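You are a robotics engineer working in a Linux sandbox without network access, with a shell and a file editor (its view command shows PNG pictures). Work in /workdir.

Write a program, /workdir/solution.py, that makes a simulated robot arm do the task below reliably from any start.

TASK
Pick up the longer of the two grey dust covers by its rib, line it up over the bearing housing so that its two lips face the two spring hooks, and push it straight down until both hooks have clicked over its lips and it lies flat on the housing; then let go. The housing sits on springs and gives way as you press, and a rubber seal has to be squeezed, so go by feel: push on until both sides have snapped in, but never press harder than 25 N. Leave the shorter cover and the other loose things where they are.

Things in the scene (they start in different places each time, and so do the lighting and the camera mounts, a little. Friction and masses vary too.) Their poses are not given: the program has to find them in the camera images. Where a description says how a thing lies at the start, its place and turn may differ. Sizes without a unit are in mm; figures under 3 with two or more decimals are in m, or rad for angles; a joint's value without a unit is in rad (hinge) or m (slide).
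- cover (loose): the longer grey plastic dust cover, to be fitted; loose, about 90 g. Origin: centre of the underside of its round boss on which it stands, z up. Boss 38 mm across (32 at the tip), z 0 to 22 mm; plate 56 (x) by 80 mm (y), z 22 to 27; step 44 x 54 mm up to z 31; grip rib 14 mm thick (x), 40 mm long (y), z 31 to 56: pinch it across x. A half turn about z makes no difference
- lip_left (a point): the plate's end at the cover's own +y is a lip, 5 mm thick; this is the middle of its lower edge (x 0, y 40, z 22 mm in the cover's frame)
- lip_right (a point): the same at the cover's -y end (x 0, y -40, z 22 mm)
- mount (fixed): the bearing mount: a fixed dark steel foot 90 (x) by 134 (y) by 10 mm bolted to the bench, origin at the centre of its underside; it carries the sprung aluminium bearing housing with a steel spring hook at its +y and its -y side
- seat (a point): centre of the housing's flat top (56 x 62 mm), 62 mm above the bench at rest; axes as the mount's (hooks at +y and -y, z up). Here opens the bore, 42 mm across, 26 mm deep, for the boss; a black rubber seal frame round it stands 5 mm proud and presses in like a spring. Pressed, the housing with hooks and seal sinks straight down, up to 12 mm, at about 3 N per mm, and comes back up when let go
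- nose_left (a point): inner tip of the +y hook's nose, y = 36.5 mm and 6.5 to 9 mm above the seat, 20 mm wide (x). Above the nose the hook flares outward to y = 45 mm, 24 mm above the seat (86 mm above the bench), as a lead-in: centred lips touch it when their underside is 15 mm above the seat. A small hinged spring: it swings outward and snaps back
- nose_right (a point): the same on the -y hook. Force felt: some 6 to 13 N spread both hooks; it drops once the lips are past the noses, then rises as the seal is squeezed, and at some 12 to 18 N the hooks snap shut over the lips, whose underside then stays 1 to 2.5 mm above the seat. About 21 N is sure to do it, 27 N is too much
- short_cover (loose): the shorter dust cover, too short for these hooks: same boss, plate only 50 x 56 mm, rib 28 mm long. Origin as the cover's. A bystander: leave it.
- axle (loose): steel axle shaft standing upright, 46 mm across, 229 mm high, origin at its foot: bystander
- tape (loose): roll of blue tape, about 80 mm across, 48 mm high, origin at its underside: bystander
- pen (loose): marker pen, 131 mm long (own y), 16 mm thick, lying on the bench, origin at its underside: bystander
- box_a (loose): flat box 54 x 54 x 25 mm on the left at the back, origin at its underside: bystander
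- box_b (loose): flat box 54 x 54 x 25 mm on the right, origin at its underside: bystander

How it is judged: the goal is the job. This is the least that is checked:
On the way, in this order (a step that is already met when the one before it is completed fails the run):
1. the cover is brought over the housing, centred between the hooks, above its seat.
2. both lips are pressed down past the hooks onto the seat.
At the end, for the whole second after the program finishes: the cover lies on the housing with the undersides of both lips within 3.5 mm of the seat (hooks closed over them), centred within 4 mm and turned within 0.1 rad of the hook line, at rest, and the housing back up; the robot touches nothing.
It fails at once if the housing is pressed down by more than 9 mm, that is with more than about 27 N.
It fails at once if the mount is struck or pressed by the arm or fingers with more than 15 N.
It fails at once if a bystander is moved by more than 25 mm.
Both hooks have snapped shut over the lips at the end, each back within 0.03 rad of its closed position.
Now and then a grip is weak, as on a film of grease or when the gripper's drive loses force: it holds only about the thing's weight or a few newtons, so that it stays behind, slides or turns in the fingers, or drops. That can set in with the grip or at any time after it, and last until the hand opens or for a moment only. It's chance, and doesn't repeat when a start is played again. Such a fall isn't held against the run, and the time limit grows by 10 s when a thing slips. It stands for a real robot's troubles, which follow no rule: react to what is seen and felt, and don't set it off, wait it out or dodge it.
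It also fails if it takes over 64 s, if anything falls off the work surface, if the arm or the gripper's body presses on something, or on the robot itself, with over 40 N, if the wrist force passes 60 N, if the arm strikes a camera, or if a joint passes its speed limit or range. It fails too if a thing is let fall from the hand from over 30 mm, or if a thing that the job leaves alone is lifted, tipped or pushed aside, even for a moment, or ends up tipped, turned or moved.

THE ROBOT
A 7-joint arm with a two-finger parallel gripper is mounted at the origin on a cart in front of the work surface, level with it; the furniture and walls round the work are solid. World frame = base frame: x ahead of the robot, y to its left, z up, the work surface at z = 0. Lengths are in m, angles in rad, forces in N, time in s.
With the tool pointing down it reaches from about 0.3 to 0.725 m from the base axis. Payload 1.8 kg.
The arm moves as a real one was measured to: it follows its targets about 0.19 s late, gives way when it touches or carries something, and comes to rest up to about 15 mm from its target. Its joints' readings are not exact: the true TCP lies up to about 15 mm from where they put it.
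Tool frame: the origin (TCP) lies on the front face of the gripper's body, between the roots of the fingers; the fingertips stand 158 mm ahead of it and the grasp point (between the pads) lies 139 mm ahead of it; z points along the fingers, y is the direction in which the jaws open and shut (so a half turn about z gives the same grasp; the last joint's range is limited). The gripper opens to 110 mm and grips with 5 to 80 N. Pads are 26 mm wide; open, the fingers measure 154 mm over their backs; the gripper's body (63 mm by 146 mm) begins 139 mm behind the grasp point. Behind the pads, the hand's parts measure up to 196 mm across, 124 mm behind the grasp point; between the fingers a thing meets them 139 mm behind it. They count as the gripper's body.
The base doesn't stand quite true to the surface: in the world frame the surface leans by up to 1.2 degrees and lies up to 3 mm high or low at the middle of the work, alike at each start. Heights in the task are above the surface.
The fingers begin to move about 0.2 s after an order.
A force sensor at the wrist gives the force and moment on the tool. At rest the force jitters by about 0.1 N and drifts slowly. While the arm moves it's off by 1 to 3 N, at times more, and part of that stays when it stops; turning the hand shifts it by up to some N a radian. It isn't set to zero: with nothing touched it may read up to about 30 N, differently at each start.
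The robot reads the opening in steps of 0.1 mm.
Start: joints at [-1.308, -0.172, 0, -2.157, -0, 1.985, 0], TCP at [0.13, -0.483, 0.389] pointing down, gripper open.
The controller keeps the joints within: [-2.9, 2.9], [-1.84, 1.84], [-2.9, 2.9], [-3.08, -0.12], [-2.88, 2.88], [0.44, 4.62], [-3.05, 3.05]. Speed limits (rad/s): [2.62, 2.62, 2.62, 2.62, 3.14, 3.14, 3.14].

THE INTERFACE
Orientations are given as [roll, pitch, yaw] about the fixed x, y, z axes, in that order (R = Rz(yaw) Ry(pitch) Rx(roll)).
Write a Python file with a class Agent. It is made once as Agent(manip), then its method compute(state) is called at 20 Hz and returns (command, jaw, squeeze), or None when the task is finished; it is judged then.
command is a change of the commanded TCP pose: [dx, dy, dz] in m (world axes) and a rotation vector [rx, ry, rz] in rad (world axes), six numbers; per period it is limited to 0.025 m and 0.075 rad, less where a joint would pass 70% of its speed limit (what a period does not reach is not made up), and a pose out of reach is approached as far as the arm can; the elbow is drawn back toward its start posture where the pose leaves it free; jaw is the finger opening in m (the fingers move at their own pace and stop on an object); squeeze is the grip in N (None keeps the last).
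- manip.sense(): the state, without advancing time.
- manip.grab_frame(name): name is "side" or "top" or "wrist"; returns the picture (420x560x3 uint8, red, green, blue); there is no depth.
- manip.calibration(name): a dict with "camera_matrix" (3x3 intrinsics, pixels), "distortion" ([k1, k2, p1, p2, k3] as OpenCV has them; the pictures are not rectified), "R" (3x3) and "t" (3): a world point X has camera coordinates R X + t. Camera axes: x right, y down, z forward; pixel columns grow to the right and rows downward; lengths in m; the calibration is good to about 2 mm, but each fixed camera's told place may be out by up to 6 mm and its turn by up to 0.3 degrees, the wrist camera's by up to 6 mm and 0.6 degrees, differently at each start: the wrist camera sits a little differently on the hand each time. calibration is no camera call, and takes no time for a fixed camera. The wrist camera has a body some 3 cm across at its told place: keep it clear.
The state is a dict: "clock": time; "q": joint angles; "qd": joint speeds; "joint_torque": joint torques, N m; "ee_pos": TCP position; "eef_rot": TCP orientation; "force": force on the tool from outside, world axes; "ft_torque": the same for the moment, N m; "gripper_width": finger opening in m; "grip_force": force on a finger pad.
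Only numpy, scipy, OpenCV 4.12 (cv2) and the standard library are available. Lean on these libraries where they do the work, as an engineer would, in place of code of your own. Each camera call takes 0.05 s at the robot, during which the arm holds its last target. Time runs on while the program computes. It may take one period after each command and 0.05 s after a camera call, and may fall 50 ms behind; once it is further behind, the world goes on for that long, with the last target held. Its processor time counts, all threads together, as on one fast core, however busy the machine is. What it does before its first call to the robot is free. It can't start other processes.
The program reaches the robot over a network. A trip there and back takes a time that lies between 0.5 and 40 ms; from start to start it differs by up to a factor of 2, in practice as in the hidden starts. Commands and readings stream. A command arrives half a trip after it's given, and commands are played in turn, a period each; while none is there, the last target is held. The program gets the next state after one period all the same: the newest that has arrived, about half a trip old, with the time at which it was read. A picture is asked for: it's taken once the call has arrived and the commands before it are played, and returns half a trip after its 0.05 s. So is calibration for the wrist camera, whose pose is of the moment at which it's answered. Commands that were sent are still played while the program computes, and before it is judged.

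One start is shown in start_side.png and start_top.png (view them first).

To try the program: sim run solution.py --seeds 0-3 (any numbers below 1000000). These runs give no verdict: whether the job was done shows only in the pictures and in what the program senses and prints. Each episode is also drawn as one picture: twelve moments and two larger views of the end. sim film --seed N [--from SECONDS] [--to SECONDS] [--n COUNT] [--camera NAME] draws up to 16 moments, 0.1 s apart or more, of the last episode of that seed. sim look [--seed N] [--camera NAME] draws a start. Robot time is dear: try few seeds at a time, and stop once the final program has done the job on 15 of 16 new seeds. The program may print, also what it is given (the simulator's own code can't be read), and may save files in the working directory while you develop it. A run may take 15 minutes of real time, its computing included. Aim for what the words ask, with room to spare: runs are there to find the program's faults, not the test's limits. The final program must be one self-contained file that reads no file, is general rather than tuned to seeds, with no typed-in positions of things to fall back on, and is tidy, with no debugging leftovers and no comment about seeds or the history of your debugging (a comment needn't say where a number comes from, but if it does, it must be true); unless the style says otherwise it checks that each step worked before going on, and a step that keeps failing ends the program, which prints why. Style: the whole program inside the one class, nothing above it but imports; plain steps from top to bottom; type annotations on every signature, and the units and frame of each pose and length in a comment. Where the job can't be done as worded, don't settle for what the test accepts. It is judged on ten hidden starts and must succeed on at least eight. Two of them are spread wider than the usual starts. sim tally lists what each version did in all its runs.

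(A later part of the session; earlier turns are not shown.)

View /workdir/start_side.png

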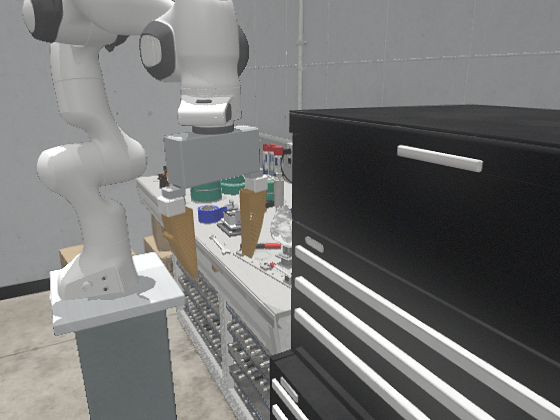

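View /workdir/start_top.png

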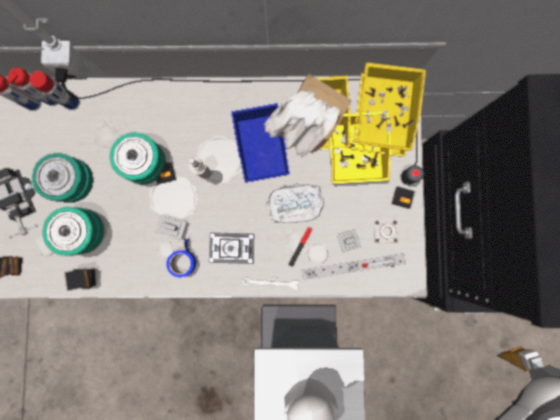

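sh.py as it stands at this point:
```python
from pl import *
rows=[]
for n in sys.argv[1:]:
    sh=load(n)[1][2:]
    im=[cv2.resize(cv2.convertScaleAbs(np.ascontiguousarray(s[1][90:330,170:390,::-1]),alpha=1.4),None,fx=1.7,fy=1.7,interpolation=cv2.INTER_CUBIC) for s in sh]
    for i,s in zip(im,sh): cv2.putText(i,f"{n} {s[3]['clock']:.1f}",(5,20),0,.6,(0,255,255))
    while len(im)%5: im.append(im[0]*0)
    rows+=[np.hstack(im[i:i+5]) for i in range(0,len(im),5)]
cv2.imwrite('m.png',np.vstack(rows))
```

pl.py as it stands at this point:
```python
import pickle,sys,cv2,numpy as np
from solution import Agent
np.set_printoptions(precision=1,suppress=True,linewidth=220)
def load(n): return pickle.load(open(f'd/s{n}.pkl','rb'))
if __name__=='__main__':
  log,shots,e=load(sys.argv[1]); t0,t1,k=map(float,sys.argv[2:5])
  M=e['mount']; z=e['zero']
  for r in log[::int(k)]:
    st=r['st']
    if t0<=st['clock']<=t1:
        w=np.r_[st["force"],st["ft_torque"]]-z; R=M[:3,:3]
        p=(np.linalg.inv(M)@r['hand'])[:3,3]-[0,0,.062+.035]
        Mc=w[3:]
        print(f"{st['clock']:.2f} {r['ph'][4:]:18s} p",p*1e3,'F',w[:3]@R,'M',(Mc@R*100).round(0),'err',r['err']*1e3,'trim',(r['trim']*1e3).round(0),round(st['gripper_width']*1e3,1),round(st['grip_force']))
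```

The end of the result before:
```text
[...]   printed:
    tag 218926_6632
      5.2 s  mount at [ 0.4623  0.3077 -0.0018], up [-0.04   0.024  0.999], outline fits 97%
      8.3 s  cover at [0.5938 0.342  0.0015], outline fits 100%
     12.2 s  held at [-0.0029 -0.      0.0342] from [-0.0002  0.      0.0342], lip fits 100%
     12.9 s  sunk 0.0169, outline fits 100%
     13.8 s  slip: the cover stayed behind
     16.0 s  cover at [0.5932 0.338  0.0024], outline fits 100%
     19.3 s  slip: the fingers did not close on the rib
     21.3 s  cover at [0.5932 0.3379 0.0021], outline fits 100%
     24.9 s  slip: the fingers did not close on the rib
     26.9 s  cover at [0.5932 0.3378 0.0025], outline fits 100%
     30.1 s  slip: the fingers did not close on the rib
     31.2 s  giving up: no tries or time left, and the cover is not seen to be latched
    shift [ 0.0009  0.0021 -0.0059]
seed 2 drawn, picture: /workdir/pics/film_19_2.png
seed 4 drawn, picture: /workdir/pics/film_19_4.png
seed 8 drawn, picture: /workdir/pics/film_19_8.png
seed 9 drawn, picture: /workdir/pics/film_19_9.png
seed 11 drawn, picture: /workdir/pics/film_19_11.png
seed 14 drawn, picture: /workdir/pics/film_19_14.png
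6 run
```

```bash
cd /workdir; python3 sh.py 11 14; python3 pl.py 14 10.4 20.4 3 | cut -c1-175 | sed 's/ M .*trim/ trim/'; python3 pl.py 9 20.5 25.5 4
```

View /workdir/m.png

View /workdir/pics/film_19_14.png

```text
10.53 pick_up/lower      p [131.4 -18.1 -37.3] F [-0.1  0.  -3.3] trim [-1.  3.  0.  7.  5. 11.] 46.0 0
10.68 pick_up/lower      p [133.7 -17.2 -42.5] F [-0.2  0.5 -3.9] trim [ 1.  4.  0. 11.  0. 11.] 46.0 0
10.83 pick_up/lower      p [135.7 -16.4 -49.1] F [ 0.6  0.2 -3.8] trim [ 1.  4.  0. 11. -1. 11.] 46.0 0
10.98 pick_up/lower      p [134.6 -16.  -55.8] F [ 0.4  0.7 -4.1] trim [ 1.  4.  0. 12. -2. 11.] 46.0 0
11.13 pick_up/lower      p [134.3 -15.2 -60.9] F [-0.1  0.7 -3.7] trim [ 1.  5.  0. 13. -4. 11.] 46.0 0
11.28 pick_up/settle     p [134.9 -14.6 -63.2] F [ 0.1  0.2 -4. ] trim [ 2.  5.  0. 13. -5. 11.] 46.0 0
11.43 pick_up/close/wait p [135.1 -14.9 -63.9] F [ 0.   0.5 -4. ] trim [ 2.  5.  0. 13. -5. 11.] 46.0 0
11.58 pick_up/close/wait p [135.1 -15.1 -64. ] F [ 0.1  0.3 -3.8] trim [ 2.  5.  0. 13. -5. 11.] 46.0 0
11.73 pick_up/close/wait p [135.  -15.2 -64.1] F [-0.1  0.1 -3. ] trim [ 2.  5.  0. 13. -5. 11.] 39.4 40
11.88 pick_up/close/wait p [135.5 -15.  -63.7] F [0.2 0.8 3.7] trim [ 2.  5.  0. 13. -5. 11.] 20.4 5
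12.03 pick_up/close/wait p [137.  -14.6 -61.9] F [-0.   0.2 -2.5] trim [ 2.  5.  0. 13. -5. 11.] 14.0 2
12.23 pick_up/move       p [136.9 -14.7 -62. ] F [ 0.3  0.5 -1.9] trim [ 2.  5.  0. 13. -5. 11.] 14.0 2
12.38 pick_up/move       p [136.9 -14.7 -62. ] F [ 0.2  0.4 -2. ] trim [ 2.  5.  0. 13. -5. 11.] 14.1 2
12.53 pick_up/move       p [137.7 -14.3 -60. ] F [ 0.  -0.2 -4.7] trim [ 2.  5.  0. 13. -5. 11.] 13.9 1
12.68 pick_up/wait       p [140.2 -13.4 -53.1] F [ 0.5  0.1 -3.6] trim [ 2.  5.  0. 13. -5. 11.] 13.9 2
12.83 pick_up/wait       p [141.5 -13.2 -46.7] F [ 0.3  0.3 -3.6] trim [ 2.  5.  0. 13. -5. 11.] 13.8 2
13.04 pick_up/lower      p [141.3 -13.3 -45.2] F [ 0.7  1.2 -3.6] trim [-2.  2.  0.  5.  8. 10.] 13.7 2
13.19 pick_up/lower      p [134.3 -15.6 -47. ] F [ 0.1  0.8 -3.9] trim [-3.  2.  0.  2. 12. 10.] 13.8 2
13.34 pick_up/lower      p [132.9 -16.2 -47.6] F [-0.   0.4 -3.6] trim [-1.  3.  0.  4. 10. 10.] 13.8 2
13.49 pick_up/lower      p [132.  -16.5 -49.6] F [-0.2  0.3 -3.5] trim [ 1.  4.  0.  6.  6. 11.] 13.8 2
13.64 pick_up/lower      p [131.9 -16.5 -53.4] F [-0.1  0.5 -3.1] trim [ 3.  5.  0. 10.  1. 11.] 13.9 2
13.79 pick_up/lower      p [134.  -15.6 -57.5] F [ 0.   0.8 -4. ] trim [ 4.  6.  0. 11. -2. 11.] 13.9 2
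13.94 let_go/wait        p [134.7 -15.2 -60.4] F [ 0.1  0.6 -3.5] trim [ 4.  6.  0. 11. -2. 11.] 13.9 2
14.09 let_go/wait        p [134.3 -15.3 -61.2] F [ 0.4  0.3 -4. ] trim [ 4.  6.  0. 11. -2. 11.] 23.0 0
14.24 let_go/wait        p [134.4 -15.7 -61.2] F [ 0.2  0.5 -4. ] trim [ 4.  6.  0. 11. -2. 11.] 44.9 0
14.39 let_go/move        p [134.4 -15.8 -61.2] F [ 0.3  0.4 -3.9] trim [ 4.  6.  0. 11. -2. 11.] 45.9 0
14.54 let_go/move        p [134.5 -15.7 -61.1] F [-0.4  0.1 -4.7] trim [ 4.  6.  0. 11. -2. 11.] 46.0 0
14.69 let_go/move        p [138.8 -14.6 -56.3] F [-0.8 -0.2 -5. ] trim [ 4.  6.  0. 11. -2. 11.] 46.0 0
14.84 let_go/move        p [143.2 -14.  -37.6] F [ 0.5  0.5 -4.7] trim [ 4.  6.  0. 11. -2. 11.] 46.0 0
14.99 let_go/move        p [145.6 -14.1  -7.2] F [-1.2  0.1 -2.6] trim [ 4.  6.  0. 11. -2. 11.] 46.0 0
15.14 locate_cover/look_at/move p [145.7 -14.   20.7] F [ 1.4 -1.  -2.4] trim [0. 0. 0. 0. 0. 0.] 46.0 0
15.29 locate_cover/look_at/move p [143.  -16.3  33.9] F [ 0.7  0.5 -3. ] trim [0. 0. 0. 0. 0. 0.] 46.0 0
15.44 locate_cover/look_at/move p [135.2 -23.4  33. ] F [ 0.9  0.3 -3.6] trim [0. 0. 0. 0. 0. 0.] 46.0 0
15.59 locate_cover/look_at/wait p [121.1 -33.4  29.6] F [-0.4 -0.9 -3.5] trim [0. 0. 0. 0. 0. 0.] 46.0 0
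15.74 locate_cover/look_at/wait p [113.5 -37.7  30.2] F [-0.3  0.  -3.9] trim [0. 0. 0. 0. 0. 0.] 46.0 0
15.89 locate_cover/look_at/wait p [111.3 -38.2  31.7] F [-0.2  0.5 -4. ] trim [0. 0. 0. 0. 0. 0.] 46.0 0
16.21 pick_up/move       p [110.5 -38.2  31.3] F [ 0.3  0.2 -4.1] trim [0. 0. 0. 0. 0. 0.] 46.0 0
16.36 pick_up/move       p [110.8 -38.   30. ] F [ 0.2  0.1 -3.7] trim [0. 0. 0. 0. 0. 0.] 46.0 0
16.51 pick_up/move       p [113.  -36.8  21.6] F [-0.1  0.1 -3. ] trim [0. 0. 0. 0. 0. 0.] 46.0 0
16.66 pick_up/move       p [116.7 -32.9   0.8] F [ 0.3  0.3 -4.1] trim [0. 0. 0. 0. 0. 0.] 46.0 0
16.81 pick_up/settle     p [119.5 -28.5 -21.4] F [-1.3  0.4 -4.8] trim [ 4.  3.  0. 11. -3. -0.] 46.0 0
16.96 pick_up/settle     p [131.2 -24.  -22.3] F [ 0.2 -0.4 -1.9] trim [ 6.  5.  0. 14.  0. -0.] 46.0 0
17.11 pick_up/settle     p [137.2 -22.3 -22. ] F [ 0.  -0.1 -1.5] trim [ 5.  5.  0. 12.  7.  3.] 46.0 0
17.26 pick_up/settle     p [138.7 -22.1 -21.9] F [ 0.1  0.5 -1.1] trim [ 2.  5.  0.  8. 15.  5.] 46.0 0
17.41 pick_up/settle     p [136.1 -22.3 -21.8] F [-0.   0.1 -0.2] trim [-0.  5.  0.  7. 19.  8.] 46.0 0
17.56 pick_up/settle     p [135.6 -21.6 -21.8] F [-0.3 -0.1 -0.1] trim [-2.  5.  0.  7. 21. 10.] 46.0 0
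17.71 pick_up/settle     p [135.5 -20.7 -21.8] F [-0.2  0.3 -0.2] trim [-3.  5.  0.  6. 22. 11.] 46.0 0
17.86 pick_up/lower      p [135.4 -20.1 -21.7] F [-0.5  0.1 -0.8] trim [-5.  5.  0.  6. 24. 11.] 46.0 0
18.01 pick_up/lower      p [135.2 -19.9 -21.8] F [-0.5 -0.  -0.3] trim [-6.  4.  0.  5. 25. 11.] 46.0 0
18.16 pick_up/lower      p [135.1 -19.9 -21.9] F [-0.4 -0.2  1.7] trim [-7.  4.  0.  4. 26. 11.] 46.0 0
18.31 pick_up/settle     p [135.1 -19.9 -22.1] F [-0.6 -0.1  4.4] trim [-7.  4.  0.  4. 27. 10.] 46.0 0
18.46 pick_up/settle     p [135.  -19.8 -22.2] F [-0.5 -0.2  5.7] trim [-7.  3.  0.  3. 28. 10.] 46.0 0
18.61 pick_up/close/wait p [135.  -19.7 -22.2] F [-0.5 -0.1  5.5] trim [-8.  3.  0.  3. 28. 10.] 46.0 0
18.76 pick_up/close/wait p [135.  -19.7 -22.2] F [-0.4 -0.1  5.6] trim [-8.  3.  0.  3. 28. 10.] 46.0 0
18.91 pick_up/close/wait p [135.  -19.7 -22.2] F [-0.4 -0.1  5.6] trim [-8.  3.  0.  3. 28. 10.] 7.1 0
19.06 pick_up/close/wait p [135.  -19.7 -22.2] F [-0.4 -0.1  5.6] trim [-8.  3.  0.  3. 28. 10.] 0.4 0
19.21 pick_up/close/wait p [135.  -19.7 -22.2] F [-0.5 -0.1  5.4] trim [-8.  3.  0.  3. 28. 10.] 0.4 0
19.36 let_go/wait        p [135.  -19.7 -22.2] F [-0.4 -0.2  5.5] trim [-8.  3.  0.  3. 28. 10.] 0.4 0
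19.51 let_go/wait        p [135.  -19.7 -22.2] F [-0.4 -0.1  5.7] trim [-8.  3.  0.  3. 28. 10.] 9.5 0
19.66 let_go/wait        p [135.  -19.7 -22.2] F [-0.4 -0.   5.6] trim [-8.  3.  0.  3. 28. 10.] 43.6 0
19.81 let_go/move        p [135.  -19.6 -22.2] F [-0.5 -0.1  5.6] trim [-8.  3.  0.  3. 28. 10.] 45.9 0
19.96 let_go/move        p [135.  -19.6 -22.2] F [-0.5 -0.3  5.5] trim [-8.  3.  0.  3. 28. 10.] 46.0 0
20.11 let_go/move        p [134.5 -19.6 -21.4] F [ 0.   0.1 -2.9] trim [-8.  3.  0.  3. 28. 10.] 46.0 0
20.26 let_go/move        p [131.2 -20.1 -14.6] F [ 0.  -0.6 -5.7] trim [-8.  3.  0.  3. 28. 10.] 46.0 0
20.60 insert/press       p [ -0.8   2.6 -15.3] F [1.8 1.  9. ] M [ 31. -66.   2.] err [-1.1 -1.6 -0.  -2.9  4.8  0.3] trim [  6.   2.   0.  -0. -23.  -7.] 11.9 41
20.80 insert/press       p [ -0.8   2.6 -16.3] F [ 1.7  1.1 10.6] M [ 37. -77.   3.] err [-1.4 -1.8 -0.  -3.6  6.4  0.4] trim [  6.   2.   0.  -0. -23.  -7.] 11.9 41
21.00 insert/press       p [ -0.7   2.6 -17.3] F [ 1.9  1.6 12.1] M [ 42. -87.   4.] err [-1.7 -2.  -0.  -4.4  8.   0.4] trim [  6.   2.   0.  -0. -23.  -7.] 11.9 41
21.20 insert/press       p [ -0.7   2.5 -18.6] F [ 2.2  1.4 13.5] M [ 49. -98.   5.] err [-2.1 -2.3 -0.  -5.2  9.6  0.3] trim [  6.   2.   0.  -0. -22.  -7.] 11.9 42
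21.40 insert/press       p [ -0.6   2.5 -19.3] F [ 2.5  1.4 15.4] M [  49. -103.    5.] err [-2.6 -2.6 -0.  -6.  10.6  0.3] trim [  6.   2.   0.  -0. -21.  -7.] 11.9 42
21.60 insert/press       p [ -0.7   2.4 -20.4] F [ 2.7  1.6 16.5] M [  56. -101.    2.] err [-3.5 -2.9 -0.  -6.9 12.1  0.5] trim [  6.   2.   0.  -0. -19.  -7.] 13.3 15
21.80 insert/press       p [ -0.7   2.4 -21.3] F [ 2.7  1.4 18. ] M [  53. -105.    2.] err [-4.3 -3.2 -0.  -7.4 12.5  0.5] trim [  6.   2.   0.  -0. -17.  -7.] 13.3 15
22.00 insert/press       p [ -0.6   2.4 -21.9] F [ 2.8  1.5 18.7] M [  55. -104.    2.] err [-5.1 -3.5 -0.  -7.6 12.4  0.6] trim [  6.   2.   0.  -0. -14.  -7.] 13.3 15
22.20 insert/press       p [ -0.6   2.4 -22.3] F [ 2.7  1.4 19.4] M [  52. -104.    4.] err [-5.9 -3.7 -0.  -7.9 12.4  0.6] trim [  6.   2.   0.  -0. -12.  -7.] 13.3 15
22.40 insert/press       p [ -0.6   2.4 -22.7] F [ 2.6  1.4 19.8] M [  53. -101.    3.] err [-6.7 -3.9 -0.  -8.  12.3  0.7] trim [ 6.  2.  0. -0. -9. -7.] 13.3 15
22.60 insert/press       p [ -0.6   2.4 -22.9] F [ 2.3  1.4 20. ] M [ 50. -94.   3.] err [-7.5 -4.1 -0.  -8.2 12.1  0.8] trim [ 6.  2.  0. -0. -7. -7.] 13.3 15
22.80 insert/press       p [ -0.5   2.4 -23.1] F [ 2.3  1.5 20.5] M [ 48. -92.   2.] err [-8.2 -4.3 -0.  -8.2 11.9  0.8] trim [ 6.  2.  0. -0. -5. -7.] 13.3 15
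23.00 insert/press       p [ -0.5   2.4 -23.2] F [ 2.3  1.3 20.8] M [ 43. -86.   3.] err [-8.8 -4.5 -0.  -8.3 11.7  0.9] trim [ 6.  2.  0. -1. -3. -7.] 13.3 15
23.20 insert/press       p [ -0.5   2.5 -23.3] F [ 2.1  1.5 20.8] M [ 41. -80.   3.] err [-9.5 -4.7 -0.  -8.4 11.6  0.9] trim [ 6.  2.  0. -1. -1. -7.] 13.3 15
23.40 insert/press/ease_off p [ -0.5   2.5 -23.4] F [ 1.9  1.  20.9] M [ 38. -75.   3.] err [-10.1  -4.8  -0.   -8.4  11.5   1. ] trim [ 6.  2.  0. -1.  1. -7.] 13.3 15
23.60 insert/press/ease_off p [ -0.5   2.4 -23.3] F [ 2.   1.4 20.4] M [ 46. -76.   4.] err [-10.9  -4.7  -0.   -8.6  11.6   1. ] trim [ 6.  2.  0. -1.  3. -7.] 13.3 15
23.80 insert/press/ease_off p [ -0.7   2.3 -21.9] F [ 2.7  2.  17.8] M [  70. -101.    3.] err [-11.8  -4.8  -0.   -9.2  12.5   1. ] trim [ 6.  2.  0. -2.  5. -7.] 13.3 15
24.00 insert/press/ease_off p [ -0.6   2.4 -20. ] F [ 0.9  1.3 13.8] M [ 35. -45.   1.] err [-12.9  -5.   -0.   -9.6  13.    1.1] trim [ 6.  2.  0. -3.  8. -7.] 13.3 14
24.20 insert/press/ease_off p [ -0.6   2.5 -18.6] F [-0.3  0.2  9.9] M [ 6. -0.  2.] err [-13.3  -4.9  -0.   -9.7  12.9   1.2] trim [ 6.  2.  0. -4. 10. -7.] 13.3 14
24.40 insert/press/ease_off p [ -0.6   2.6 -17.1] F [-1.4 -0.5  6. ] M [-16.  36.  -0.] err [-13.5  -4.6  -0.   -8.2  10.4   1.5] trim [ 6.  2.  0. -4. 12. -7.] 13.3 13
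24.60 let_go/wait        p [ -0.7   2.6 -16.1] F [-1.9 -0.8  3.5] M [-30.  51.  -1.] err [-13.4  -4.4  -0.   -7.3   8.7   1.6] trim [ 6.  2.  0. -4. 12. -7.] 13.3 13
24.80 let_go/wait        p [  0.6   3.5 -16.3] F [ 0.4 -0.1  5.2] M [-7. -4.  1.] err [-12.1  -3.8  -0.   -5.1   4.7   1.7] trim [ 6.  2.  0. -4. 12. -7.] 36.7 2
25.00 let_go/move        p [  3.7   3.7 -16.5] F [ 1.3 -0.4  4.9] M [-20. -31.   1.] err [-8.9 -3.9 -0.  -2.  -2.5 -0.4] trim [ 6.  2.  0. -4. 12. -7.] 45.8 2
25.20 let_go/move        p [  3.9   3.7 -15.8] F [ 0.5 -0.8  3. ] M [-21.  -3.   2.] err [-8.9 -3.8  0.  -1.8 -3.  -0.5] trim [ 6.  2.  0. -4. 12. -7.] 46.0 1
25.40 let_go/move        p [ 5.3  5.6 -6.7] F [ 0.6  0.5 -0.1] M [-1. -0. -0.] err [ -7.8  -1.4   0.    3.5 -11.8   0.9] trim [ 6.  2.  0. -4. 12. -7.] 46.0 0
```

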